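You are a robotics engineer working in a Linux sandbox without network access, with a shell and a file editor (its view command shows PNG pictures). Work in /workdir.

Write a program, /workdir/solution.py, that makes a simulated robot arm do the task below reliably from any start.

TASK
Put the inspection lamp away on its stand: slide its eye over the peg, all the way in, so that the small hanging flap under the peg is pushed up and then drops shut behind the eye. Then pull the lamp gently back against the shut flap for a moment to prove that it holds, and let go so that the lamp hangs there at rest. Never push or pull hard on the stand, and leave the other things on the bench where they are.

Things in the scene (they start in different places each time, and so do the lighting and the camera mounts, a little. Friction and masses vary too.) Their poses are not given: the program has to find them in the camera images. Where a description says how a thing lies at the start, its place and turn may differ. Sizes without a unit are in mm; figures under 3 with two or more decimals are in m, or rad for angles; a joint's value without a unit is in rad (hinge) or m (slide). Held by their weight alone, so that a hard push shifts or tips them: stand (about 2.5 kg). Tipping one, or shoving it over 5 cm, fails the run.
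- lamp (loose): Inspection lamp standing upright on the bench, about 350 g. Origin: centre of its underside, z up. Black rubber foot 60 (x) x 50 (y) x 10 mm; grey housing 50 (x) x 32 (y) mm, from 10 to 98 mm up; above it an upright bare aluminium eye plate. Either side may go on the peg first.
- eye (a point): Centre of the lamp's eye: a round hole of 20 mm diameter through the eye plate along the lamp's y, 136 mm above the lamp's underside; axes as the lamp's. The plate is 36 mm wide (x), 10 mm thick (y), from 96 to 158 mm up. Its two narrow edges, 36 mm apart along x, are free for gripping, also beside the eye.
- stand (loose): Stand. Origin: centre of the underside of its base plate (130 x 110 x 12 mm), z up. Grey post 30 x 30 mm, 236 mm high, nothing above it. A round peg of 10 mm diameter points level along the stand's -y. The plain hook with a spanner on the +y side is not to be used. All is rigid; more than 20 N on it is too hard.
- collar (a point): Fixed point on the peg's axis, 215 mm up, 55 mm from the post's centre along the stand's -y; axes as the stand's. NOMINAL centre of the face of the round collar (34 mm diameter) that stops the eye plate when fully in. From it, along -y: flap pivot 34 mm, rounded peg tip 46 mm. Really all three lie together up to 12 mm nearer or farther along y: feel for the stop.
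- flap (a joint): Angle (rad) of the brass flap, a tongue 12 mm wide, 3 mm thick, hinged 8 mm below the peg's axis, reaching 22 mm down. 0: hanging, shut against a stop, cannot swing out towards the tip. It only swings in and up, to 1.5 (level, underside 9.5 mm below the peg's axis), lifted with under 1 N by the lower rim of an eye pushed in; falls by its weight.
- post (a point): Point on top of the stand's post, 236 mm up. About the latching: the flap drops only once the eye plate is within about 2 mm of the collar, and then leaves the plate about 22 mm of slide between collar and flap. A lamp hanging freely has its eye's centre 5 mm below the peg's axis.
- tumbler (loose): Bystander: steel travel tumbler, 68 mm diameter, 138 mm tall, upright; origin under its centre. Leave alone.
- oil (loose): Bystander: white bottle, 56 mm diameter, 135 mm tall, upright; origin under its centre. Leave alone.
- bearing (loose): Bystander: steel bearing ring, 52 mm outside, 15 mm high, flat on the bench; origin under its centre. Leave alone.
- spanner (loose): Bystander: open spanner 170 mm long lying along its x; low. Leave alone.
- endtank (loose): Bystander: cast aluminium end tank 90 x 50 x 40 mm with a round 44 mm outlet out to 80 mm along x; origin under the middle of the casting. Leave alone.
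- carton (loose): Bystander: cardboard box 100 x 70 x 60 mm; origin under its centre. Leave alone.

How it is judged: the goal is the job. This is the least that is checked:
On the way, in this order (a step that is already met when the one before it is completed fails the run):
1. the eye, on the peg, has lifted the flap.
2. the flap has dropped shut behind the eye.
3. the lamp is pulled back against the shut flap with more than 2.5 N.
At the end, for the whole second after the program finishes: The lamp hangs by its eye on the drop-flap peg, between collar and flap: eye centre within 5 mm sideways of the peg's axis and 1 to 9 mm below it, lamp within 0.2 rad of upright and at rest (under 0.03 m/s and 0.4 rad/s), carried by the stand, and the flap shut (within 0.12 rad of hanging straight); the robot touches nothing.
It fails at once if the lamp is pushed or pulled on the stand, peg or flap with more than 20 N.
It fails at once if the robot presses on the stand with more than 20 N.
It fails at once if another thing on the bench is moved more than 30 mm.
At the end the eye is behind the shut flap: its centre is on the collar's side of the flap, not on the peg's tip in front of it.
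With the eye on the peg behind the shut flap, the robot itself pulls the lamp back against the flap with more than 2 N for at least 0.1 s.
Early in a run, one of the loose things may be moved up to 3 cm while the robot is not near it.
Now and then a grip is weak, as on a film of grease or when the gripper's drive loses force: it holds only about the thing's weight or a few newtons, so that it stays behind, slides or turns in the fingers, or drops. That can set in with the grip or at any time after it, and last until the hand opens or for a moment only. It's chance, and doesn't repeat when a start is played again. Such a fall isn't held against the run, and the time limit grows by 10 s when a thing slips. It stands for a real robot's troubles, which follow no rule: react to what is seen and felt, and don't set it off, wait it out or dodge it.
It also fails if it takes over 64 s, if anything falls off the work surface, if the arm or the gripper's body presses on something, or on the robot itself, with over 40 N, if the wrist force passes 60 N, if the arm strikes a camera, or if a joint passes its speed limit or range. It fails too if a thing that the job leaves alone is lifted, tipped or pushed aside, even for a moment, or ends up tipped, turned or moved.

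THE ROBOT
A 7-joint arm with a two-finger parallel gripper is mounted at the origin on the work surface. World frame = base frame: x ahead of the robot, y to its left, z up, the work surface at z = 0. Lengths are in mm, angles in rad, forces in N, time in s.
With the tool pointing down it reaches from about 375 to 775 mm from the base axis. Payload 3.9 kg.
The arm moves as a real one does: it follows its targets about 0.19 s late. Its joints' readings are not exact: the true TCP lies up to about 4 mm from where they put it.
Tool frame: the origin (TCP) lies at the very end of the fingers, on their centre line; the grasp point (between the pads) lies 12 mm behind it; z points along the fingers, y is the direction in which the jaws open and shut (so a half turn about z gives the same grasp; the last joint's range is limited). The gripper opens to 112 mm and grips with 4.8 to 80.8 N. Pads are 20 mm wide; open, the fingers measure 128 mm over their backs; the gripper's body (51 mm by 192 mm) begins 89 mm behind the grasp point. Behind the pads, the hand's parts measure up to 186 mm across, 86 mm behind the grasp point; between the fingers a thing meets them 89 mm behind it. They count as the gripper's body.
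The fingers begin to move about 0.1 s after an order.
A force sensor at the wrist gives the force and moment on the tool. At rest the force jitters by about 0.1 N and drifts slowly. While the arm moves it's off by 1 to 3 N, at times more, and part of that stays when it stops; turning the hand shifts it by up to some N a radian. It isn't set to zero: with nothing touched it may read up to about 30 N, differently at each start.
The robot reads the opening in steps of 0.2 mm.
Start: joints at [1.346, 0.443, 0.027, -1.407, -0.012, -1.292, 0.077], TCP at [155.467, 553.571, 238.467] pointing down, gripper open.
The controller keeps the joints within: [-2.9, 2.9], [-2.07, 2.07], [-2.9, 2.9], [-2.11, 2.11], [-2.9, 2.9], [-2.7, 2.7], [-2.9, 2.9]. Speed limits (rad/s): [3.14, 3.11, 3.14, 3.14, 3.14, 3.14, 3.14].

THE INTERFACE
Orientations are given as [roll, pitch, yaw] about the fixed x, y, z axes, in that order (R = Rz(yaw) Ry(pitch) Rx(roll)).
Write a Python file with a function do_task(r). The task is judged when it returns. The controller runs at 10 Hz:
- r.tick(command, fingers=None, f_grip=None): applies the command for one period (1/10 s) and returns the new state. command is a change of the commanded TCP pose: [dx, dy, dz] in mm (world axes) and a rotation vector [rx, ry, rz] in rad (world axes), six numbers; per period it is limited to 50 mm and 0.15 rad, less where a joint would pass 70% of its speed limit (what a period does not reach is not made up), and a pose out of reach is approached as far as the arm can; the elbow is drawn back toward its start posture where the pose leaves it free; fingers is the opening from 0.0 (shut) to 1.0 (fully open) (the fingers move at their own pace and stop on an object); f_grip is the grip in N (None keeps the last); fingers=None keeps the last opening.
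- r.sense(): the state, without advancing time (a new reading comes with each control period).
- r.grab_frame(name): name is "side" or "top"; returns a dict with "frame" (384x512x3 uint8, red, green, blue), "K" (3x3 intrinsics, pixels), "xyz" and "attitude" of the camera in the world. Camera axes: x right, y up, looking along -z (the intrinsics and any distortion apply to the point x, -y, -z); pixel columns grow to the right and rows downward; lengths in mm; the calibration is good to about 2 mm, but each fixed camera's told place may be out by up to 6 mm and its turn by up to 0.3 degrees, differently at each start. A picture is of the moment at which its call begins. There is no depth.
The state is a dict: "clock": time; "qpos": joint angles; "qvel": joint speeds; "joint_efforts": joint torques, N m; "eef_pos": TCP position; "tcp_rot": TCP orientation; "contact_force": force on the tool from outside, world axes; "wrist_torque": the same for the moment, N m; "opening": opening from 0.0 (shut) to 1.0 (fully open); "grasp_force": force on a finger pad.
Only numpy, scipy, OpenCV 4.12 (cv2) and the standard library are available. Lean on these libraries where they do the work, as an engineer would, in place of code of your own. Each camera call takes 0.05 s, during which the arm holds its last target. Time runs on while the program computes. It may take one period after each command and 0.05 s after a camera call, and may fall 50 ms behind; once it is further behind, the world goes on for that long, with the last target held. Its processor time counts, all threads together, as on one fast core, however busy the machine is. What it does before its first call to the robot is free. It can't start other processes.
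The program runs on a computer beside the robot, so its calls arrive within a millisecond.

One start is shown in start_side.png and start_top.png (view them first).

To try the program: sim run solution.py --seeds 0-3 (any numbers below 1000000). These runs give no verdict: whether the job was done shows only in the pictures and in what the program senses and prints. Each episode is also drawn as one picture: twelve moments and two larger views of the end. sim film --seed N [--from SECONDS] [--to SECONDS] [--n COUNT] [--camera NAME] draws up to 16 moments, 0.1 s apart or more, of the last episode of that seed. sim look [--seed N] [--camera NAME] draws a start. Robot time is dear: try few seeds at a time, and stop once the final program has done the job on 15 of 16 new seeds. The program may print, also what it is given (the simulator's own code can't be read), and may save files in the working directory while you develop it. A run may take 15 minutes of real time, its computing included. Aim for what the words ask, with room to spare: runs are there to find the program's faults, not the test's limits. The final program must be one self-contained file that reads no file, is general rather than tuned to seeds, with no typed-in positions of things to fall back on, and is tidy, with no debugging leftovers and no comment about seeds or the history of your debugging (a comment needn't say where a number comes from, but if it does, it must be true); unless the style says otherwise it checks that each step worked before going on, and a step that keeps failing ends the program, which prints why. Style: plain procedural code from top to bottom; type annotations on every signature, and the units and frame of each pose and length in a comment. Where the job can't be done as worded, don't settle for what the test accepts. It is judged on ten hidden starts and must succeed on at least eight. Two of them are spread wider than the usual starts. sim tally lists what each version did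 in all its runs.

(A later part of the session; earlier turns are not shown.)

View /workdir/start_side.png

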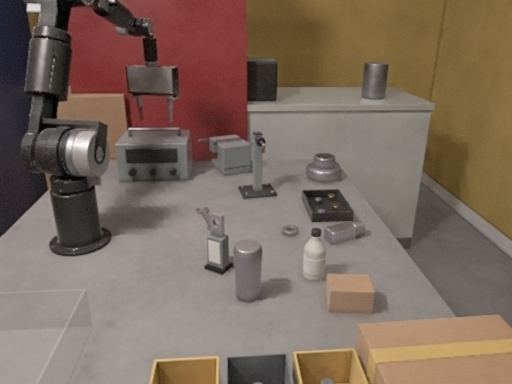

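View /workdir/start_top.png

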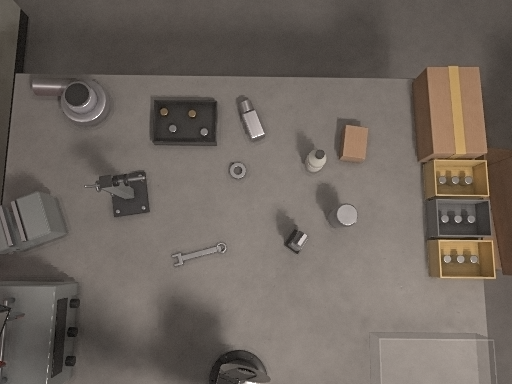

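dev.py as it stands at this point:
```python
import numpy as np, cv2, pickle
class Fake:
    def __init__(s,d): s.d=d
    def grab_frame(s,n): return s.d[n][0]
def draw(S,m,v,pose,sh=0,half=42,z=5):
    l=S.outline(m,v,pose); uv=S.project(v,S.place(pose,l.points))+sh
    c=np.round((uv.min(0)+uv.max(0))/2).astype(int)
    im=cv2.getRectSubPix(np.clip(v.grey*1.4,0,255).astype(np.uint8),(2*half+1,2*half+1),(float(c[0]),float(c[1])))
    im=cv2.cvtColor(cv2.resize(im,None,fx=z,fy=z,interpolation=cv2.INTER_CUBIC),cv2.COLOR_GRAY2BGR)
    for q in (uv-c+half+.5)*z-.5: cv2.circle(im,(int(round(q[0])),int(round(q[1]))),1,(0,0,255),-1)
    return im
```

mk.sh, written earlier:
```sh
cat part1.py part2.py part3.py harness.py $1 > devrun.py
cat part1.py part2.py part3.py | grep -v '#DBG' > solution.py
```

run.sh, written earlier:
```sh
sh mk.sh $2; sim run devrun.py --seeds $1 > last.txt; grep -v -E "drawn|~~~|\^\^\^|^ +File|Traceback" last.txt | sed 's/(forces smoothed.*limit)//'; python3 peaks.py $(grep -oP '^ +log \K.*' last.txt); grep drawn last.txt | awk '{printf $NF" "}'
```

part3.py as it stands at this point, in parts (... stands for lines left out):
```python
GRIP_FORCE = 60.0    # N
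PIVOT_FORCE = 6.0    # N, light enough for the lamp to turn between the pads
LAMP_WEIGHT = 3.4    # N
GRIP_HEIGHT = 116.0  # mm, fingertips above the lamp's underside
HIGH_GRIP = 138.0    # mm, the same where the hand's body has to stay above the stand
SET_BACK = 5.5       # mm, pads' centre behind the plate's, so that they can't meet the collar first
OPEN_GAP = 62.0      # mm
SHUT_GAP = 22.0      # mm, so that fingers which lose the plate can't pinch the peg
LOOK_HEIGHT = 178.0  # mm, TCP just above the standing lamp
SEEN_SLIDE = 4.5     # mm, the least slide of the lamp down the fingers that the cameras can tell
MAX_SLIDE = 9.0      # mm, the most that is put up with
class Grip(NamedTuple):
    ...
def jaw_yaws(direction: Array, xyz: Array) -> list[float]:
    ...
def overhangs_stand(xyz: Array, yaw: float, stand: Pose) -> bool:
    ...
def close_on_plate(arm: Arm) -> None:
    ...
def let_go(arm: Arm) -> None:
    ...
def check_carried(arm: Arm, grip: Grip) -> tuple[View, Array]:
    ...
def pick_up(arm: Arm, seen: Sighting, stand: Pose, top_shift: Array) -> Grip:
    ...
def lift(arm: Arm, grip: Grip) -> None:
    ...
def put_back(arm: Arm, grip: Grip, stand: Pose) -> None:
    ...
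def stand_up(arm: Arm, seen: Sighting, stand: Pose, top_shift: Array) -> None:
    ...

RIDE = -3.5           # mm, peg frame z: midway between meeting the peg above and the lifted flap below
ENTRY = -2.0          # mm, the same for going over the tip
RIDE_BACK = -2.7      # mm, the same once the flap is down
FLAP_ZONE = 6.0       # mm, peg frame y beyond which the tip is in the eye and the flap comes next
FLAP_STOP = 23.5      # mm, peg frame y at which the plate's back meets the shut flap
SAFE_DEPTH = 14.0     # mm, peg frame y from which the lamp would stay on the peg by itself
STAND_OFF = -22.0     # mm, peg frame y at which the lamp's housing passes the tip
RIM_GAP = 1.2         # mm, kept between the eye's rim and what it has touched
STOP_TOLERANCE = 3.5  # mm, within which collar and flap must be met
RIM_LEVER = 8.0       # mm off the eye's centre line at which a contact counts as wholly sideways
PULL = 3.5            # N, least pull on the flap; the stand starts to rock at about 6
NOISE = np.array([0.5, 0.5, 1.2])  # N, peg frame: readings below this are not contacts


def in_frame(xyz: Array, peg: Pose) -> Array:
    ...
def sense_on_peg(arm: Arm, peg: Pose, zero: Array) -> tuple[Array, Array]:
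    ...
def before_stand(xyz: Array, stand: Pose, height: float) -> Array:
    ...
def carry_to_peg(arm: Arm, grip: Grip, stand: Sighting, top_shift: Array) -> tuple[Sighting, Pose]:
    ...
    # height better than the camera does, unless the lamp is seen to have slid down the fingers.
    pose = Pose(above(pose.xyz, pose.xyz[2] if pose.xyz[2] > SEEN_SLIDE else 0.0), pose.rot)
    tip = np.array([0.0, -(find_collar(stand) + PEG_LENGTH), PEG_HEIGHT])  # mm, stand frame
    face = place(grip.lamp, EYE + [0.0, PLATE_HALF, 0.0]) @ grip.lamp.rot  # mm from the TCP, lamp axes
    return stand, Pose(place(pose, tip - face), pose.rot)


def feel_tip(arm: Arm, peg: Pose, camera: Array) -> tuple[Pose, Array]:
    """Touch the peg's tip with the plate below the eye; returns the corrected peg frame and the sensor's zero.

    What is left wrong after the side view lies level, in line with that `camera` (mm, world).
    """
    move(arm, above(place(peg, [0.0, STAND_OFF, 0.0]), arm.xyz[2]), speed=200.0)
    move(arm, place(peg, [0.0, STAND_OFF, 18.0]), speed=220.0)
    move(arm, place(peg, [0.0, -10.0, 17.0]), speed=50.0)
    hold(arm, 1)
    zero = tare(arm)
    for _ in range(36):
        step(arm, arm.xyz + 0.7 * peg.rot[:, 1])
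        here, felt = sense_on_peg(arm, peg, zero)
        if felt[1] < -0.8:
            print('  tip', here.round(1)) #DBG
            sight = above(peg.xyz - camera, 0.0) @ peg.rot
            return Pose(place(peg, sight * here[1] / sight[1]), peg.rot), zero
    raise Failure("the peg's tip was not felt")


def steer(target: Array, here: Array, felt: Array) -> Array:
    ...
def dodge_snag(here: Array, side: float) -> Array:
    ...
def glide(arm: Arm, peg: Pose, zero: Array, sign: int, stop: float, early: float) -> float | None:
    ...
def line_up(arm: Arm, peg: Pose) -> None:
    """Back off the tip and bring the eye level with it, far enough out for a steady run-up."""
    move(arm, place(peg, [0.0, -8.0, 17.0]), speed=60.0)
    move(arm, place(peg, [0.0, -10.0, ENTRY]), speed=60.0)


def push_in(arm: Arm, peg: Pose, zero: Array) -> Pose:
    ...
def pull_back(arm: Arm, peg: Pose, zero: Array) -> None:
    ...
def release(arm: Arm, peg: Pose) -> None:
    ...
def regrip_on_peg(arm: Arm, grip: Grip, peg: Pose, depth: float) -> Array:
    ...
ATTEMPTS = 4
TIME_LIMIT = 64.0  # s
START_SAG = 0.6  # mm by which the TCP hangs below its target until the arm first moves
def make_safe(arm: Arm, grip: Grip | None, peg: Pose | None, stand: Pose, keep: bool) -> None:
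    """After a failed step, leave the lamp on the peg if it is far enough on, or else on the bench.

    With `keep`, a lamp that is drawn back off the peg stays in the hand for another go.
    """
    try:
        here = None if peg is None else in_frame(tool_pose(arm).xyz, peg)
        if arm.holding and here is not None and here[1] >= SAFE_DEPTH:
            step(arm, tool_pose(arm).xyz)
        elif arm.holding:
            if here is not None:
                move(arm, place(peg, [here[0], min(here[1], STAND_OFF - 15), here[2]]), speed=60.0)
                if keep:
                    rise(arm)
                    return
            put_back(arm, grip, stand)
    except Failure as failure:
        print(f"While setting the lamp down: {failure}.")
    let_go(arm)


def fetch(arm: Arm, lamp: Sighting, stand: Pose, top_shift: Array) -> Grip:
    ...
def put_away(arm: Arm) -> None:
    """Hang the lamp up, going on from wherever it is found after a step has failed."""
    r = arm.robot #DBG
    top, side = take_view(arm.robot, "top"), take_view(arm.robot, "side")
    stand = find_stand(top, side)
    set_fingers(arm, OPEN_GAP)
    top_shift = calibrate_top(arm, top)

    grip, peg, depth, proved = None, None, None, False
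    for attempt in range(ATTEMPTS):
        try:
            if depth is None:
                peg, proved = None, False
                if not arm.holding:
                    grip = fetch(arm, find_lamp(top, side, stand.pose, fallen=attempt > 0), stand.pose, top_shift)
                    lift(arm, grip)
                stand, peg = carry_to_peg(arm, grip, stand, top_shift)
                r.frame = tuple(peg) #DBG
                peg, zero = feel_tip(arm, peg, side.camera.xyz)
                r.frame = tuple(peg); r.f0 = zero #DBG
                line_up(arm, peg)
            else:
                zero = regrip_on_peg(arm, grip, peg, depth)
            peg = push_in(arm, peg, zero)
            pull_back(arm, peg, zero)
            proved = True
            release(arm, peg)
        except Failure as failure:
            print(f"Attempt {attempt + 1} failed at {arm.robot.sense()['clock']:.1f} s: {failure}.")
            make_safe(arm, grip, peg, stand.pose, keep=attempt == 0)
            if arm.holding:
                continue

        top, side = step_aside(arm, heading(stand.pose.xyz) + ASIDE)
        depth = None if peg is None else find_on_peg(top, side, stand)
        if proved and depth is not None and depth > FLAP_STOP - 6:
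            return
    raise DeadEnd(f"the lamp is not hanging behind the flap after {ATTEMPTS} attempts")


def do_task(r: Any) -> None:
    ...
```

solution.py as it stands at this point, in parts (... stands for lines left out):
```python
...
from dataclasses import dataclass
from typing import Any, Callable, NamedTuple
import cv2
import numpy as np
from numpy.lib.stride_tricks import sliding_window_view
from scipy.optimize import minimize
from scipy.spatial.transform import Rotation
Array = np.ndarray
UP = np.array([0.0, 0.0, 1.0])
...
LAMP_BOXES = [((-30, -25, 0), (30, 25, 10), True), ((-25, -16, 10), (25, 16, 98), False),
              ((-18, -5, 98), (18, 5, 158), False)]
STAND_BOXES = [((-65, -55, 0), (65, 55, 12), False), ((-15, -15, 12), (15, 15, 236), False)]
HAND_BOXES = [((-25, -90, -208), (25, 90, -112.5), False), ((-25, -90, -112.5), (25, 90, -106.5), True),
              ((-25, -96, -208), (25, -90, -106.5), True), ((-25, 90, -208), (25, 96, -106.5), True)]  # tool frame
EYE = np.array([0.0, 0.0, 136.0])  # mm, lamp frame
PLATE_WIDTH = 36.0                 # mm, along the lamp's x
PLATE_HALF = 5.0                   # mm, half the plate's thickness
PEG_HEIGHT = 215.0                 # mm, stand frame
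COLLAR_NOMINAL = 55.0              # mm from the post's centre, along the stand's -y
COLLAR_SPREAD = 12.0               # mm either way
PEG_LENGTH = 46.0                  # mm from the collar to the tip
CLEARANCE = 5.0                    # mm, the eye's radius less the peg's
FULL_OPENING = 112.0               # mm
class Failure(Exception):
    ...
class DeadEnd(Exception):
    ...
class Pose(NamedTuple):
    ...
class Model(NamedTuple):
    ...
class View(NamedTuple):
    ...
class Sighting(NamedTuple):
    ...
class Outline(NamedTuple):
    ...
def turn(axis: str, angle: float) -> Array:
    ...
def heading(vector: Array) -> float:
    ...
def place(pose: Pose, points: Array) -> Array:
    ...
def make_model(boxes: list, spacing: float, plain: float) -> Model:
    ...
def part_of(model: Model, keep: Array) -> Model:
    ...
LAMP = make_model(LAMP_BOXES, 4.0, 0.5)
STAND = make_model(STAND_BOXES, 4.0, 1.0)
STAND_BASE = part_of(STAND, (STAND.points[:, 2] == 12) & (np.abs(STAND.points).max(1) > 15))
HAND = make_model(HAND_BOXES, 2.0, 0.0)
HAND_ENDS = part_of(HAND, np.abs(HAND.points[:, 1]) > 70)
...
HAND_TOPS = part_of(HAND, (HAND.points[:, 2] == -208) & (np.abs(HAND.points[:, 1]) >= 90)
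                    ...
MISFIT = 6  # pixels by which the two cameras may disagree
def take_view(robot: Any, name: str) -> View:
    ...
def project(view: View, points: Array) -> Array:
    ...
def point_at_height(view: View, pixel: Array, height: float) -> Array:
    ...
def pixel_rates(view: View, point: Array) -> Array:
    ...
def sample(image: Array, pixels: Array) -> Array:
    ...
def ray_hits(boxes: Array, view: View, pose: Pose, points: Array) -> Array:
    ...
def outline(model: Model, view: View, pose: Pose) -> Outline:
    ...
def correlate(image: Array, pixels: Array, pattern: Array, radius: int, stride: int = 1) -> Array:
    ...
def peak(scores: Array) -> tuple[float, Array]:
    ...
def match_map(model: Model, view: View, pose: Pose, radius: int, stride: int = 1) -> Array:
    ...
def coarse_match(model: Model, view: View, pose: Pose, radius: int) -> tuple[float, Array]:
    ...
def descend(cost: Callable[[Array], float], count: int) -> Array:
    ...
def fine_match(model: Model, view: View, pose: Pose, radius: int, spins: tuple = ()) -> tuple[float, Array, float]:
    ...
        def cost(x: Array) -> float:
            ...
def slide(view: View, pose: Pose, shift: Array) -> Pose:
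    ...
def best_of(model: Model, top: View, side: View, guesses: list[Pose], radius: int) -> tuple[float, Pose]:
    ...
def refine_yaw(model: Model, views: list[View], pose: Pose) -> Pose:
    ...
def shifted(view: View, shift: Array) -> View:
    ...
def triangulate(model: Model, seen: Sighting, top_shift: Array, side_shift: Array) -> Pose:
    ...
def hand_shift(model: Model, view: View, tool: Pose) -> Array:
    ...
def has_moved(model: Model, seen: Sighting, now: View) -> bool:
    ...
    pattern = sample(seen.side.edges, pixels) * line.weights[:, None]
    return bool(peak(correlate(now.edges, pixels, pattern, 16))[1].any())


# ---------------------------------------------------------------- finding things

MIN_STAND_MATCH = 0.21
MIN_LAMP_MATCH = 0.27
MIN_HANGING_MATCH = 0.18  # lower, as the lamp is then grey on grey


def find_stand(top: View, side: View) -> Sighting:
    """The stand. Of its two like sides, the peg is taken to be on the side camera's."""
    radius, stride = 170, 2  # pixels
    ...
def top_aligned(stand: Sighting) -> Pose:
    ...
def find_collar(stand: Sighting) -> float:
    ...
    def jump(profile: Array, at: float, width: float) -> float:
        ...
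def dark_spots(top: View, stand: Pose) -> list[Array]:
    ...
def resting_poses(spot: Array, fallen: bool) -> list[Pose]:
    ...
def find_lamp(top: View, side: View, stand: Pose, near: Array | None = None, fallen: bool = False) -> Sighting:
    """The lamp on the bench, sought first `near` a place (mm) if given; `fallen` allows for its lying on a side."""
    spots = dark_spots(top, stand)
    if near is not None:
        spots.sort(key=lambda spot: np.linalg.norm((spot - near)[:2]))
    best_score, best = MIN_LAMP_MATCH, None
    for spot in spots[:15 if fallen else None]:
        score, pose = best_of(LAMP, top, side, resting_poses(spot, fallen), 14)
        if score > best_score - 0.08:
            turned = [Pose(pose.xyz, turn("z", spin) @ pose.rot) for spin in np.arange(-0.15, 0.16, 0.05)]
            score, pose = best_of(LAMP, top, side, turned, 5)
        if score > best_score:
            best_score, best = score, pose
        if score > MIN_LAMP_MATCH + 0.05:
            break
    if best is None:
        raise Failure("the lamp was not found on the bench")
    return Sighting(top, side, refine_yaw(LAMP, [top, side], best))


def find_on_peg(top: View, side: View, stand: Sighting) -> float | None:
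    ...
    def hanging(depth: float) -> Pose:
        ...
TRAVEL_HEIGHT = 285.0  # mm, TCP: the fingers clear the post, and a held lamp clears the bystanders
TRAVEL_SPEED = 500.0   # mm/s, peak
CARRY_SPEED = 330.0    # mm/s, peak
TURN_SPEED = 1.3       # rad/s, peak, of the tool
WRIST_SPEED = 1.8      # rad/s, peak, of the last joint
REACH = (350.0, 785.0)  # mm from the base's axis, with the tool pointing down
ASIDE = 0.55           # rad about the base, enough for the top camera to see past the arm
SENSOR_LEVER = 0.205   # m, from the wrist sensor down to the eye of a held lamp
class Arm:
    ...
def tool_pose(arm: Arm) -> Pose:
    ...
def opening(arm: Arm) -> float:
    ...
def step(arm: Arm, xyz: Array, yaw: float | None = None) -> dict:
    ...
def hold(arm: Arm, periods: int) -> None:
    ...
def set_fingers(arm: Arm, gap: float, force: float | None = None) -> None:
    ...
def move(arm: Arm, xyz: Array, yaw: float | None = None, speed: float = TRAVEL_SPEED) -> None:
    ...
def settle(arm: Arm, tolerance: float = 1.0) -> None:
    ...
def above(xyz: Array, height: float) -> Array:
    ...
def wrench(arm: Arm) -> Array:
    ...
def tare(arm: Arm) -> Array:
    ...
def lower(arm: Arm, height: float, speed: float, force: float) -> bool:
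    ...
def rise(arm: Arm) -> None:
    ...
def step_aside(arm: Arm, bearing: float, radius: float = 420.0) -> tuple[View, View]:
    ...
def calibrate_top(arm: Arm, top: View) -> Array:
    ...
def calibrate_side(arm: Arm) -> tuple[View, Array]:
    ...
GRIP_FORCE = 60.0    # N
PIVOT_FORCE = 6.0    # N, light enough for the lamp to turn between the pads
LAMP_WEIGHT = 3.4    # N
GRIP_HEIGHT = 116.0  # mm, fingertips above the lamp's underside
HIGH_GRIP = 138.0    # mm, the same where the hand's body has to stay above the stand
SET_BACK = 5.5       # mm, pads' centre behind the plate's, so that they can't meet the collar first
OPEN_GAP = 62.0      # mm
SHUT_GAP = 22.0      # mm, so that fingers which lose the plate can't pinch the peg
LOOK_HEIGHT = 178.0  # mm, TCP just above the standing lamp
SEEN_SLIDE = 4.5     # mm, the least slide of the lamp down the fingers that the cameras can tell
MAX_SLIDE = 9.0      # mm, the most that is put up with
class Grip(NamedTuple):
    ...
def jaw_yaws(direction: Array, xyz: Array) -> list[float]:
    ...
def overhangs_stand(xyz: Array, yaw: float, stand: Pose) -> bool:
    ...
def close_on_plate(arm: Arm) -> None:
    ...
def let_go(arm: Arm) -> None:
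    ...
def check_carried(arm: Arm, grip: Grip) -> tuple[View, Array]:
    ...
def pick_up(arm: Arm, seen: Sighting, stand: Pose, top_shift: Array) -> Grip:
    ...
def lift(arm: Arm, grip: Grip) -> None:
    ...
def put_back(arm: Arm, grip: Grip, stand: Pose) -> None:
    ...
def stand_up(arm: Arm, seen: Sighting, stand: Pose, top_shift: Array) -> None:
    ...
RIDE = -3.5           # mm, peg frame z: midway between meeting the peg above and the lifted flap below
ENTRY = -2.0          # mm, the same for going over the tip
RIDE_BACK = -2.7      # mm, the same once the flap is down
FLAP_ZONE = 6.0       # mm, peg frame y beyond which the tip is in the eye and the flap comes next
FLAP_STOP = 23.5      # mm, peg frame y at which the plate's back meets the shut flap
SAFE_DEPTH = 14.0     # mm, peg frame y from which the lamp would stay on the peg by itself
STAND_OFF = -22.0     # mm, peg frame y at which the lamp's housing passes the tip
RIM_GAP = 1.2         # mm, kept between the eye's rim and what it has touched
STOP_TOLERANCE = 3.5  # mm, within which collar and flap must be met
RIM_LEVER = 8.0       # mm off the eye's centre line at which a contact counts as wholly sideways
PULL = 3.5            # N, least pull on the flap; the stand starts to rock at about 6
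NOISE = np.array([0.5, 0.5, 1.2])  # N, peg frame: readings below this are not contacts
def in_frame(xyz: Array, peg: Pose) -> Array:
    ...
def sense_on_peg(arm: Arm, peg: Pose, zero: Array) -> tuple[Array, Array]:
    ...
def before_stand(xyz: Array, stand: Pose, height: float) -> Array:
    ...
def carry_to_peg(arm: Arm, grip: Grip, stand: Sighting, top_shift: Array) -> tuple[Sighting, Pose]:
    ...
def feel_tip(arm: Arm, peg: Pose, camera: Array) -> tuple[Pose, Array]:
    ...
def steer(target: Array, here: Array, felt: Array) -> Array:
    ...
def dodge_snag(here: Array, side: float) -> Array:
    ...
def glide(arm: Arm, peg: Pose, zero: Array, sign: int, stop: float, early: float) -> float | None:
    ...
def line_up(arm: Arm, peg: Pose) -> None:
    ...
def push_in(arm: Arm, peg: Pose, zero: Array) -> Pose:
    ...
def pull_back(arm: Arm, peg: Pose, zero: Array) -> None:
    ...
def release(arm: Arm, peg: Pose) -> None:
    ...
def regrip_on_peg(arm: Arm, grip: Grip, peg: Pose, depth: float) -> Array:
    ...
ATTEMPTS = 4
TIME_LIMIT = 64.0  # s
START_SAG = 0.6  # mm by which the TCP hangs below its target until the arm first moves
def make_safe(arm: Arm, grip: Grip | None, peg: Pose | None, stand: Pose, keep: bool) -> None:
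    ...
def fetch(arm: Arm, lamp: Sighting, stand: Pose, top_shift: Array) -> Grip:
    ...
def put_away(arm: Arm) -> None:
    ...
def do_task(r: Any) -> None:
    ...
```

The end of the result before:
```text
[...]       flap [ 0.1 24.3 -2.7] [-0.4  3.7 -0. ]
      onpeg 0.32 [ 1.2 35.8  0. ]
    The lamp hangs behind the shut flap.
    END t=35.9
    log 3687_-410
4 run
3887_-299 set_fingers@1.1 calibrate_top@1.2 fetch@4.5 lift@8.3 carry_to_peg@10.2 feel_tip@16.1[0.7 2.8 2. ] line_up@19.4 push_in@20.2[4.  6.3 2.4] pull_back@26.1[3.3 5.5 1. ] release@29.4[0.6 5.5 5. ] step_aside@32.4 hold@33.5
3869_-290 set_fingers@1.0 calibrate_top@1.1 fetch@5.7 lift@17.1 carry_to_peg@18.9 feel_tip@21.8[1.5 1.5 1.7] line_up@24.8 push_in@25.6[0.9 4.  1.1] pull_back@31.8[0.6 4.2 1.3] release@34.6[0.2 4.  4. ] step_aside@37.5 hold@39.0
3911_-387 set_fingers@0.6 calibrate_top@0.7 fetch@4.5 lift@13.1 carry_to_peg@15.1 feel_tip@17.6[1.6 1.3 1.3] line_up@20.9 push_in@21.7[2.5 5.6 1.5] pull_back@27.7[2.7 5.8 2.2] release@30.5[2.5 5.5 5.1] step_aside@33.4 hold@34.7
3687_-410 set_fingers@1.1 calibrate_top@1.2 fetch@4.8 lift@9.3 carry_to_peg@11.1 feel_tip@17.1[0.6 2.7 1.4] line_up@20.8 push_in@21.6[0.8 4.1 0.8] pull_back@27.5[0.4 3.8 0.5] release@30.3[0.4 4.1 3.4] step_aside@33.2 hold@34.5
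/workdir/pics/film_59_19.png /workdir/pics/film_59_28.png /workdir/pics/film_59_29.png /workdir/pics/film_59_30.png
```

```bash
cd /workdir && export OMP_NUM_THREADS=1 OPENBLAS_NUM_THREADS=1; cat > t20.py <<'E'
import solution as S, glob
from dev import *
np.set_printoptions(precision=2,suppress=True,linewidth=200)
for f in sorted(glob.glob('data/r[0-9]*.pkl')):
    sh=pickle.load(open(f,'rb'))['shots']; fk=Fake({'top':[sh[0][2]],'side':[sh[1][2]]})
    top,side=S.take_view(fk,'top'),S.take_view(fk,'side'); st=S.find_stand(top,side); R=[]
    for spot in S.dark_spots(top,st.pose):
        sc,pose=S.best_of(S.LAMP,top,side,S.resting_poses(spot,False),14)
        if sc>.15: sc,pose=S.best_of(S.LAMP,top,side,[S.Pose(pose.xyz,S.turn('z',a)@pose.rot) for a in np.arange(-.15,.16,.05)],5)
        R.append((sc,pose))
    b=max(R,key=lambda r:r[0]); o=[r for r in R if np.linalg.norm(r[1].xyz-b[1].xyz)>12]; w=max(o,key=lambda r:r[0])
    print(f,len(R),'true %.2f (top %.2f) idx %d'%(b[0],S.coarse_match(S.LAMP,top,b[1],1)[0],[r[0] for r in R].index(b[0])),'false %.2f (top %.2f) dist %.0f'%(w[0],S.coarse_match(S.LAMP,top,w[1],1)[0],np.linalg.norm(w[1].xyz-b[1].xyz)))
E
python3 t20.py
```

```bash
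cd /workdir && python3 - <<'E'
s=open('part3.py').read()
old=s[s.index('def feel_tip'):s.index('def steer')]
new='''def feel_tip(arm: Arm, peg: Pose, stand: Sighting) -> tuple[Pose, Array]:
    """Touch the peg's tip with the plate below the eye; returns the corrected peg frame and the sensor's zero.

    What is left wrong after the side view lies level, in line with that camera.
    """
    nearest = find_collar(stand) - COLLAR_NOMINAL - COLLAR_SPREAD  # mm, peg frame y: the tip can't be met sooner
    start = min(nearest - 4, -10.0)
    move(arm, above(place(peg, [0.0, start - HOUSING_LEAD, 0.0]), arm.xyz[2]), speed=200.0)
    move(arm, place(peg, [0.0, start - HOUSING_LEAD, TOUCH + 1]), speed=220.0)
    move(arm, place(peg, [0.0, start, TOUCH]), speed=50.0)
    hold(arm, 1)
    zero = tare(arm)
    while (depth := in_frame(arm.xyz, peg)[1]) < max(nearest + 2 * COLLAR_SPREAD + 6, 12.0):
        step(arm, arm.xyz + (1.6 if depth < -7 else 0.7) * peg.rot[:, 1])
        here, felt = sense_on_peg(arm, peg, zero)
        if felt[1] < -0.8:
            print('  tip', here.round(1)) #DBG
            sight = above(peg.xyz - stand.side.camera.xyz, 0.0) @ peg.rot
            return Pose(place(peg, sight * here[1] / sight[1]), peg.rot), zero
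    raise Failure("the peg's tip was not felt")


'''
s=s.replace(old,new)
def rep(a,b):
    global s
    assert s.count(a)==1,a
    s=s.replace(a,b)
rep('''STAND_OFF = -22.0     # mm, peg frame y at which the lamp's housing passes the tip
''','''TOUCH = 17.0          # mm, peg frame z at which the plate below the eye faces the tip
HOUSING_LEAD = 12.0   # mm, a little more than the lamp's housing stands out from its plate
''')
rep("min(here[1], STAND_OFF - 15)","min(here[1], 0.0) - 3 * HOUSING_LEAD")
rep("[0.0, -8.0, 17.0]","[0.0, -8.0, TOUCH]")
rep("feel_tip(arm, peg, side.camera.xyz)","feel_tip(arm, peg, stand)")
open('part3.py','w').write(s)
E
```

```text
data/r3520_-316.pkl 45 true 0.43 (top 0.43) idx 0 false 0.19 (top 0.13) dist 687
data/r3562_-352.pkl 42 true 0.45 (top 0.47) idx 3 false 0.21 (top 0.34) dist 549
data/r3597_-344.pkl 45 true 0.38 (top 0.46) idx 2 false 0.17 (top 0.31) dist 455
data/r3621_-303.pkl 42 true 0.35 (top 0.39) idx 5 false 0.21 (top 0.34) dist 461
data/r3626_-182.pkl 43 true 0.39 (top 0.39) idx 20 false 0.20 (top 0.23) dist 392
data/r3627_-373.pkl 42 true 0.39 (top 0.44) idx 2 false 0.18 (top 0.22) dist 448
data/r3651_-103.pkl 37 true 0.45 (top 0.49) idx 6 false 0.20 (top 0.34) dist 375
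data/r3655_-228.pkl 33 true 0.40 (top 0.46) idx 10 false 0.18 (top 0.33) dist 642
data/r3661_-62.pkl 50 true 0.44 (top 0.48) idx 1 false 0.20 (top 0.26) dist 295
data/r3687_-410.pkl 29 true 0.43 (top 0.49) idx 9 false 0.19 (top 0.35) dist 323
data/r3748_-155.pkl 34 true 0.41 (top 0.47) idx 0 false 0.19 (top 0.34) dist 249
data/r3758_-395.pkl 40 true 0.45 (top 0.51) idx 4 false 0.20 (top 0.33) dist 399
data/r3772_-24.pkl 40 true 0.43 (top 0.48) idx 1 false 0.19 (top 0.22) dist 359
data/r3779_-187.pkl 49 true 0.41 (top 0.46) idx 9 false 0.22 (top 0.34) dist 428
data/r3863_-226.pkl 55 true 0.45 (top 0.48) idx 1 false 0.22 (top 0.37) dist 300
data/r3869_-290.pkl 55 true 0.32 (top 0.42) idx 24 false 0.23 (top 0.36) dist 545
data/r3870_-60.pkl 44 true 0.43 (top 0.45) idx 1 false 0.24 (top 0.14) dist 47
data/r3871_-137.pkl 41 true 0.42 (top 0.50) idx 1 false 0.18 (top 0.30) dist 621
data/r3875_-53.pkl 39 true 0.40 (top 0.43) idx 7 false 0.28 (top 0.22) dist 18
data/r3887_-299.pkl 38 true 0.38 (top 0.36) idx 3 false 0.25 (top 0.16) dist 28
data/r3895_-250.pkl 38 true 0.35 (top 0.43) idx 17 false 0.16 (top 0.12) dist 441
data/r3911_-387.pkl 44 true 0.42 (top 0.50) idx 5 false 0.20 (top 0.30) dist 423
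data/r3917_-96.pkl 36 true 0.43 (top 0.45) idx 13 false 0.18 (top 0.15) dist 586
data/r3920_-319.pkl 34 true 0.39 (top 0.50) idx 0 false 0.17 (top 0.30) dist 373
data/r3923_-363.pkl 33 true 0.42 (top 0.47) idx 28 false 0.17 (top 0.17) dist 242
data/r3932_-104.pkl 31 true 0.41 (top 0.39) idx 4 false 0.19 (top 0.29) dist 272
```

```bash
cd /workdir && sed -i 's/^MIN_LAMP_MATCH = 0.27/MIN_LAMP_MATCH = 0.25\nSURE_LAMP_MATCH = 0.32/; s/if score > MIN_LAMP_MATCH + 0.05:/if score > SURE_LAMP_MATCH:/' part1.py && sh mk.sh && awk 'length>120{print FILENAME": "FNR": "length": "$0}' solution.py; wc -l solution.py; python3 - <<'E'
import ast,re
s=open('/workdir/solution.py').read();t=ast.parse(s)
names=[x.id for n in t.body if isinstance(n,ast.Assign) for x in n.targets]+[n.name for n in t.body if isinstance(n,(ast.FunctionDef,ast.ClassDef))]
print('unused',[n for n in names if len(re.findall(r'\b'+n+r'\b',s))<2])
for n in ast.walk(t):
    if isinstance(n,ast.FunctionDef) and (n.returns is None or any(a.annotation is None for a in n.args.args)): print('ann',n.name)
E
grep -n -i -E "seed|dbg|r\.frame|print" solution.py; sh run.sh 31-34 | grep -v -E "^ +(hand|found|printed|stands|inhand)"
```

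```text
solution.py: 153: 121:     camera = Pose(np.asarray(shot["xyz"], float), Rotation.from_euler("xyz", shot["attitude"]).as_matrix() * [1, -1, -1])
1021 solution.py
unused ['do_task']
658:        print("The lamp has been moved: looking again.")
773:        print("The stand has been moved: looking again.")
881:        print("The pads have met the collar before the plate: shifting the grip back.")
961:        print(f"While setting the lamp down: {failure}.")
968:        print("The lamp has fallen over: standing it up.")
999:            print(f"Attempt {attempt + 1} failed at {arm.robot.sense()['clock']:.1f} s: {failure}.")
1012:    """Put the lamp away on its stand, or print why that could not be done."""
1018:        print(f"Giving up: {reason}.")
1021:    print("The lamp hangs behind the shut flap.")
seed 31: ran (36.88 s, 1.33 s of it while the program computed)
  peaks : {'wrist_N': 7.33, 'joint_speed': 0.33}
      lamp [ 554.1 -232.9    0. ] [ 548.1 -231.3    0. ] yaws 1.46 1.56
    The stand has been moved: looking again.
      stand [498.7 330.    0. ] [491.4 333.8  -2.4] -0.01 60.0
      tip [ 0.1  1.3 17. ]
      collar [-1.3 45.9 -3.5] [-1.2 45.8 -3.5] [ 0.2 -4.8  1.6]
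      flap [ 1.4 23.5 -2.2] [ 0.1  3.8 -0.6]
      onpeg 0.39 [-0.6 36.4  0. ]
    The lamp hangs behind the shut flap.
    END t=35.6
    log 3669_-101
seed 32: ran (36.74 s, 0.59 s of it while the program computed)
  peaks : {'wrist_N': 17.87, 'joint_speed': 0.34}
    The lamp has been moved: looking again.
      lamp [546.9 -79.6   0. ] [550.1 -85.4   0. ] yaws 0.40 1.44
      stand [498.  238.6   0. ] [496.9 226.4  -3.9] -0.13 59.0
      tip [ 0.3 -0.4 17.1]
      collar [-0.  45.5 -3.5] [-0.  46.  -3.5] [ 1.9 -6.   1.5]
      flap [ 1.3 23.3 -2.4] [-0.7  5.4 -1.2]
      onpeg 0.39 [-1.2 36.7  0. ]
    The lamp hangs behind the shut flap.
    END t=35.4
    log 3808_-261
seed 33: ran (36.83 s, 1.28 s of it while the program computed)
  peaks : {'wrist_N': 10.97, 'joint_speed': 0.32}
    The lamp has been moved: looking again.
      lamp [ 560.  -192.5    0. ] [ 561.7 -193.4    0. ] yaws 1.71 1.40
      stand [589.9 235.9   0. ] [588.4 236.6   1.3] -0.17 55.0
      tip [ 0.  -0.9 17. ]
      collar [ 0.  45.6 -3.5] [ 0.1 45.5 -3.5] [-0.2 -2.5  0.6]
      flap [ 0.9 23.8 -2.6] [ 0.2  3.7 -0.7]
      onpeg 0.38 [ 0.6 33.5  0. ]
    The lamp hangs behind the shut flap.
    END t=35.5
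    log 3860_-277
seed 34: ran (40.41 s, 4.66 s of it while the program computed)
  peaks : {'wrist_N': 21.65, 'joint_speed': 0.43}
    The lamp has been moved: looking again.
    Attempt 1 failed at 9.2 s: the lamp was not found on the bench.
      lamp [465.6 -88.8   0. ] [469.3 -84.3   0. ] yaws 1.85 1.70
      stand [419.8 163.    0. ] [418.8 169.2  -2. ] 0.13 50.0
      tip [-0.4 -5.  16.7]
      collar [ 0.7 44.4 -3.5] [ 1.  45.3 -3.5] [ 0.5 -1.3 -0.6]
      flap [ 0.2 23.9 -2.9] [1.8 4.1 1. ]
      onpeg 0.39 [-0.3 29.1  0. ]
    The lamp hangs behind the shut flap.
    END t=39.1
    log 3659_-135
4 run
3669_-101 set_fingers@0.8 calibrate_top@0.9 fetch@4.1 lift@8.4 carry_to_peg@10.3 feel_tip@16.4[1.2 2.3 0.9] line_up@19.8 push_in@20.6[0.8 4.8 1.6] pull_back@26.9[0.8 5.3 1.7] release@29.9[0.4 3.8 5.5] step_aside@32.8 hold@34.2
3808_-261 set_fingers@0.4 calibrate_top@0.5 fetch@3.8 lift@12.9 carry_to_peg@14.8 feel_tip@16.6[0.9 1.4 2.5] line_up@19.5 push_in@20.3[2.  6.1 1.6] pull_back@26.3[2.1 6.1 1.6] release@29.7[1.  5.4 4.4] step_aside@32.6 hold@34.0
3860_-277 set_fingers@1.2 calibrate_top@1.3 fetch@4.5 lift@12.8 carry_to_peg@14.7 feel_tip@16.6[1.5 1.8 1.6] line_up@19.7 push_in@20.5[0.5 2.5 0.7] pull_back@26.7[0.9 3.8 0.7] release@29.6[1.  3.8 5.1] step_aside@32.6 hold@34.1
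3659_-135 set_fingers@0.8 calibrate_top@0.9 fetch@4.8 make_safe@9.3 step_aside@10.3 fetch@13.4 lift@18.1 carry_to_peg@20.0 feel_tip@21.0[0.4 1.8 1.9] line_up@24.0 push_in@24.8[0.8 5.7 1. ] pull_back@30.7[1.8 4.1 1.5] release@33.6[2.3 4.4 3.7] step_aside@36.5 hold@37.7
/workdir/pics/film_63_31.png /workdir/pics/film_63_32.png /workdir/pics/film_63_33.png /workdir/pics/film_63_34.png
```

```bash
cd /workdir && cat > t21.py <<'E'
import pickle,numpy as np,cv2,sys
np.set_printoptions(precision=1,suppress=True,linewidth=200)
d=pickle.load(open('data/r3659_-135.pkl','rb'));sh=d['shots']
print([(s[0],round(s[1]['clock'],1)) for s in sh])
cv2.imwrite('pics/z.png',np.vstack([np.hstack([sh[i][2]['frame'][...,::-1] for i in r]) for r in ((4,5),(6,7))]))
for k in ['3659_-135','3808_-261','3887_-299']:
    L=pickle.load(open(f'data/r{k}.pkl','rb'))['log']
    F=np.array([l['contact_force'] for l in L]);F-=np.median(F,0);n=np.linalg.norm(F,axis=1);i=n.argmax()
    print(k)
    for j in range(i-4,i+8): print(' %.1f'%L[j]['clock'],F[j],L[j]['eef_pos'],'%.1f'%(L[j]['opening']*112),L[j]['tag'])
E
python3 t21.py
```

View /workdir/pics/z.png

```text
[('top', 0.1), ('side', 0.3), ('top', 4.0), ('side', 6.3), ('top', 7.8), ('side', 7.9), ('top', 11.1), ('side', 11.2), ('side', 15.9), ('side', 18.9), ('side', 20.9), ('top', 37.6), ('side', 37.6)]
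3659_-135
 17.7 [-0.4 -0.1  1.5] [470.8 -88.7 115.4] 42.4 put_away/fetch/pick_up/close_on_plate/hold/step
 17.8 [-0.3 -0.5  4.2] [471.  -88.5 115.3] 35.5 put_away/fetch/pick_up/close_on_plate/hold/step
 17.9 [-1.3  1.5  9.2] [471.  -88.6 115.3] 35.5 put_away/fetch/pick_up/close_on_plate/hold/step
 18.0 [-3.4  1.8 15.5] [471.1 -88.7 115.2] 35.5 put_away/fetch/pick_up/close_on_plate/hold/step
 18.1 [-5.   2.6 21.5] [471.2 -88.8 115.2] 35.5 put_away/lift/move/step
 18.2 [-2.3  1.5 10. ] [471.1 -88.7 115.3] 35.5 put_away/lift/move/step
 18.3 [ 0.8 -0.4 -1.9] [469.8 -88.6 116.3] 35.5 put_away/lift/move/step
 18.4 [-0.6  0.8 -1.8] [467.2 -88.6 121.6] 35.5 put_away/lift/move/step
 18.5 [-0.4 -0.7 -1.3] [469.2 -89.  130. ] 35.5 put_away/lift/move/step
 18.6 [ 0.2  0.5 -1.3] [470.4 -89.1 136.3] 35.5 put_away/lift/check_carried/calibrate_side/settle/step
 18.7 [ 0.3 -0.1 -0.8] [470.7 -89.2 139.3] 35.5 put_away/lift/check_carried/calibrate_side/settle/step
 18.8 [-0.4  0.2 -1.5] [470.7 -89.2 140.3] 35.5 put_away/lift/check_carried/calibrate_side/settle/step
3808_-261
 12.5 [-0.5  0.5  2.7] [545.1 -87.2 115.5] 42.4 put_away/fetch/pick_up/close_on_plate/hold/step
 12.6 [-0.6 -0.   4.1] [545.1 -87.4 115.4] 35.3 put_away/fetch/pick_up/close_on_plate/hold/step
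 12.7 [-1.5  0.1  7.6] [545.2 -87.5 115.4] 35.3 put_away/fetch/pick_up/close_on_plate/hold/step
 12.8 [-3.   0.7 12.7] [545.3 -87.5 115.4] 35.3 put_away/fetch/pick_up/close_on_plate/hold/step
 12.9 [-4.3  1.6 17.7] [545.4 -87.5 115.3] 35.3 put_away/lift/move/step
 13.0 [-3.6  1.5 15.7] [545.4 -87.5 115.3] 35.3 put_away/lift/move/step
 13.1 [ 0.4 -0.  -1.1] [544.2 -87.1 115.9] 35.3 put_away/lift/move/step
 13.2 [-1.2  0.3 -1.6] [541.4 -86.6 120.6] 35.3 put_away/lift/move/step
 13.3 [-0.2  0.  -1.2] [543.3 -87.  129.3] 35.3 put_away/lift/move/step
 13.4 [-0.4  0.4 -0.6] [544.7 -87.1 136.1] 35.3 put_away/lift/check_carried/calibrate_side/settle/step
 13.5 [-0.2  0.3 -0.6] [545.  -87.1 139.2] 35.3 put_away/lift/check_carried/calibrate_side/settle/step
 13.6 [-0.7  0.4 -1. ] [545.  -87.1 140.2] 35.3 put_away/lift/check_carried/calibrate_side/settle/step
3887_-299
 7.8 [-0.2 -0.4  3.5] [ 543.3 -118.7  115.3] 62.0 put_away/fetch/pick_up/close_on_plate/set_fingers
 7.8 [-0.1 -0.3  3.4] [ 543.2 -118.7  115. ] 54.2 put_away/fetch/pick_up/close_on_plate/hold/step
 8.0 [-0.4 -0.4  3.6] [ 543.1 -118.6  114.6] 42.4 put_away/fetch/pick_up/close_on_plate/hold/step
 8.1 [-2.3  0.6 10.2] [ 543.  -118.7  114.4] 35.5 put_away/fetch/pick_up/close_on_plate/hold/step
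 8.2 [-4.9  2.  19.1] [ 543.1 -118.8  114.4] 35.5 put_away/fetch/pick_up/close_on_plate/hold/step
 8.2 [-5.2  1.8 17.6] [ 543.2 -118.8  114.5] 35.5 put_away/fetch/pick_up/close_on_plate/hold/step
 8.3 [-4.4  1.6 14.6] [ 543.2 -118.8  114.5] 35.5 put_away/lift/move/step
 8.4 [-0.3 -0.1 -1.1] [ 543.4 -118.7  114.6] 35.5 put_away/lift/move/step
 8.6 [ 0.5  0.1 -0.5] [ 542.4 -118.4  116.5] 35.5 put_away/lift/move/step
 8.7 [-0.9  0.7 -0.6] [ 540.3 -118.1  122.3] 35.5 put_away/lift/move/step
 8.8 [-0.2 -0.7  0.1] [ 542.  -118.5  130.6] 35.5 put_away/lift/move/step
 8.8 [-0.   0.2 -0.1] [ 543.1 -118.7  136.7] 35.5 put_away/lift/check_carried/calibrate_side/settle/step
```

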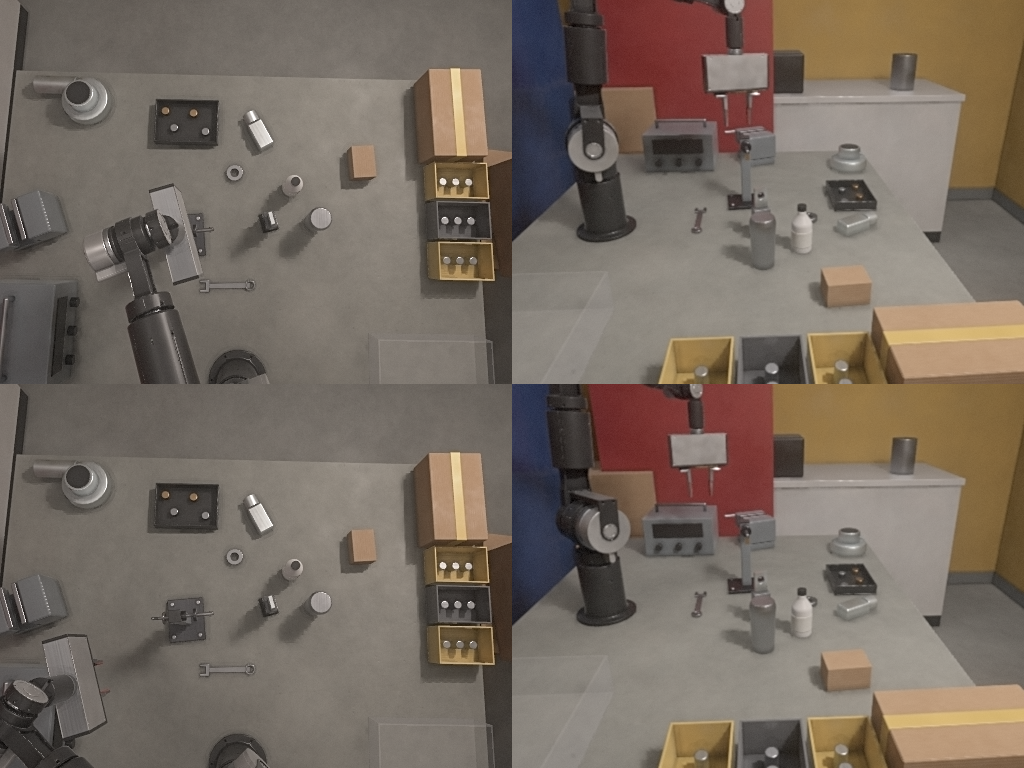

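```bash
cd /workdir && export OMP_NUM_THREADS=1 OPENBLAS_NUM_THREADS=1; cat > t22.py <<'E'
import solution as S, glob
from dev import *
np.set_printoptions(precision=2,suppress=True,linewidth=200)
def bright(top,pose):
    pose=S.slide(top,pose,S.coarse_match(S.LAMP,top,pose,1)[1])
    pts=np.array([[x,y,158] for x in(-10,0,10) for y in (-3,0,3)],float)
    c=S.project(top,pose.xyz).astype(int)
    return S.sample(top.grey,S.project(top,S.place(pose,pts))).reshape(3,3).mean(0).max()/np.median(top.grey)
for f in sorted(glob.glob('data/r[0-9]*.pkl')):
  sh=pickle.load(open(f,'rb'))['shots']
  for i in ([0,4,6] if '3659_-135' in f else [0]):
    fk=Fake({'top':[sh[i][2]],'side':[sh[i+1][2]]})
    top,side=S.take_view(fk,'top'),S.take_view(fk,'side'); R=[]
    if i==0: st=S.find_stand(top,side)
    for spot in S.dark_spots(top,st.pose):
        sc,pose=S.best_of(S.LAMP,top,side,S.resting_poses(spot,False),14)
        if sc>.15: sc,pose=S.best_of(S.LAMP,top,side,[S.Pose(pose.xyz,S.turn('z',a)@pose.rot) for a in np.arange(-.15,.16,.05)],5)
        R.append((sc,pose))
    b=max(R,key=lambda r:r[0]); o=sorted([r for r in R if np.linalg.norm(r[1].xyz-b[1].xyz)>60],key=lambda r:-r[0])[:4]
    print(f[5:-4],i,'true %.2f (top %.2f) br %.2f'%(b[0],S.coarse_match(S.LAMP,top,b[1],1)[0],bright(top,b[1])),b[1].xyz[:2].round(),'false',['%.2f/%.2f'%(w[0],bright(top,w[1])) for w in o],o[0][1].xyz[:2].round())
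E
python3 t22.py
```

```text
r3520_-316 0 true 0.43 (top 0.43) br 1.53 [ 466. -213.] false ['0.19/1.15', '0.19/1.15', '0.18/1.15', '0.18/0.60'] [617. 457.]
r3562_-352 0 true 0.45 (top 0.47) br 1.95 [ 679. -116.] false ['0.21/0.59', '0.21/0.59', '0.21/0.60', '0.20/0.43'] [ 434. -607.]
r3597_-344 0 true 0.38 (top 0.46) br 1.46 [ 518. -165.] false ['0.17/0.56', '0.16/0.46', '0.16/1.15', '0.16/1.23'] [ 439. -613.]
r3621_-303 0 true 0.35 (top 0.39) br 1.76 [ 396. -177.] false ['0.21/0.50', '0.20/0.57', '0.20/0.57', '0.20/0.57'] [ 437. -636.]
r3626_-182 0 true 0.39 (top 0.39) br 2.14 [ 468. -172.] false ['0.20/0.66', '0.20/1.06', '0.20/1.06', '0.20/0.66'] [740. 111.]
r3627_-373 0 true 0.39 (top 0.44) br 2.11 [ 542. -296.] false ['0.18/0.62', '0.17/1.02', '0.17/0.62', '0.17/0.62'] [734. 109.]
r3651_-103 0 true 0.45 (top 0.49) br 1.35 [ 583. -300.] false ['0.20/0.69', '0.20/0.68', '0.18/0.68', '0.17/0.69'] [ 441. -647.]
r3655_-228 0 true 0.40 (top 0.46) br 1.59 [472.  -4.] false ['0.18/0.76', '0.18/0.76', '0.17/0.76', '0.17/0.76'] [ 451. -645.]
r3659_-135 0 true 0.26 (top 0.38) br 1.92 [ 479. -101.] false ['0.16/0.48', '0.16/0.48', '0.16/0.85', '0.15/2.09'] [ 450. -676.]
r3659_-135 4 true 0.24 (top 0.37) br 1.91 [465. -89.] false ['0.16/0.47', '0.16/0.60', '0.16/0.47', '0.16/0.85'] [ 450. -676.]
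r3659_-135 6 true 0.25 (top 0.38) br 1.91 [466. -89.] false ['0.17/1.01', '0.16/0.47', '0.16/0.47', '0.16/0.84'] [439. 249.]
r3661_-62 0 true 0.44 (top 0.48) br 1.49 [531. -98.] false ['0.20/0.69', '0.20/0.69', '0.20/0.68', '0.20/0.69'] [746. 103.]
r3669_-101 0 true 0.42 (top 0.47) br 1.70 [ 555. -234.] false ['0.20/0.41', '0.20/0.41', '0.20/0.42', '0.19/0.84'] [ 450. -650.]
r3687_-410 0 true 0.43 (top 0.49) br 2.42 [ 400. -316.] false ['0.19/0.90', '0.19/0.93', '0.18/1.28', '0.17/0.90'] [ 441. -637.]
r3748_-155 0 true 0.41 (top 0.47) br 2.43 [ 440. -385.] false ['0.19/0.48', '0.18/0.52', '0.17/0.51', '0.17/0.48'] [ 445. -634.]
r3758_-395 0 true 0.45 (top 0.51) br 2.06 [ 529. -253.] false ['0.20/0.47', '0.19/0.47', '0.18/0.56', '0.18/0.54'] [ 445. -643.]
r3772_-24 0 true 0.43 (top 0.48) br 1.51 [ 552. -224.] false ['0.19/0.98', '0.18/1.10', '0.18/1.09', '0.18/0.65'] [ 568. -583.]
r3779_-187 0 true 0.41 (top 0.46) br 2.36 [ 551. -192.] false ['0.22/0.87', '0.21/0.86', '0.21/0.52', '0.21/0.53'] [ 445. -607.]
r3808_-261 0 true 0.42 (top 0.51) br 1.87 [556. -50.] false ['0.17/1.22', '0.16/0.90', '0.16/0.59', '0.15/0.57'] [523. 284.]
r3860_-277 0 true 0.44 (top 0.52) br 1.52 [ 553. -207.] false ['0.20/0.97', '0.20/0.54', '0.19/0.54', '0.18/0.88'] [ 398. -653.]
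r3863_-226 0 true 0.45 (top 0.48) br 1.29 [ 393. -346.] false ['0.22/0.45', '0.20/0.52', '0.19/0.75', '0.19/0.60'] [ 400. -646.]
r3869_-290 0 true 0.32 (top 0.42) br 1.92 [515. -66.] false ['0.23/0.63', '0.23/0.49', '0.23/0.49', '0.22/0.49'] [ 401. -599.]
r3870_-60 0 true 0.43 (top 0.45) br 1.32 [ 558. -266.] false ['0.17/1.18', '0.17/1.18', '0.17/1.19', '0.17/0.65'] [748. 107.]
r3871_-137 0 true 0.42 (top 0.50) br 2.29 [664. -75.] false ['0.18/0.49', '0.18/1.05', '0.18/0.59', '0.18/0.59'] [ 443. -656.]
r3875_-53 0 true 0.40 (top 0.43) br 1.95 [ 394. -207.] false ['0.21/0.60', '0.20/0.60', '0.20/0.51', '0.20/0.60'] [738. 103.]
r3887_-299 0 true 0.38 (top 0.36) br 2.10 [ 546. -107.] false ['0.18/0.76', '0.17/0.83', '0.16/0.71', '0.16/0.85'] [ 452. -630.]
r3895_-250 0 true 0.35 (top 0.43) br 1.55 [558. -82.] false ['0.16/1.17', '0.15/1.04', '0.15/1.04', '0.15/1.04'] [646. 350.]
r3911_-387 0 true 0.42 (top 0.50) br 1.59 [ 533. -197.] false ['0.20/0.75', '0.19/0.65', '0.19/0.65', '0.19/0.65'] [ 402. -600.]
r3917_-96 0 true 0.43 (top 0.45) br 2.03 [ 566. -313.] false ['0.18/0.89', '0.18/0.51', '0.18/0.46', '0.17/0.50'] [512. 270.]
r3920_-319 0 true 0.39 (top 0.50) br 2.00 [ 553. -307.] false ['0.17/1.14', '0.16/0.51', '0.16/1.15', '0.16/1.25'] [ 398. -646.]
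r3923_-363 0 true 0.42 (top 0.47) br 1.69 [603. -99.] false ['0.17/0.57', '0.16/0.67', '0.16/1.17', '0.15/1.11'] [738. 102.]
r3932_-104 0 true 0.41 (top 0.39) br 1.52 [ 389. -369.] false ['0.19/0.93', '0.19/0.63', '0.19/0.93', '0.19/0.63'] [ 394. -641.]
```

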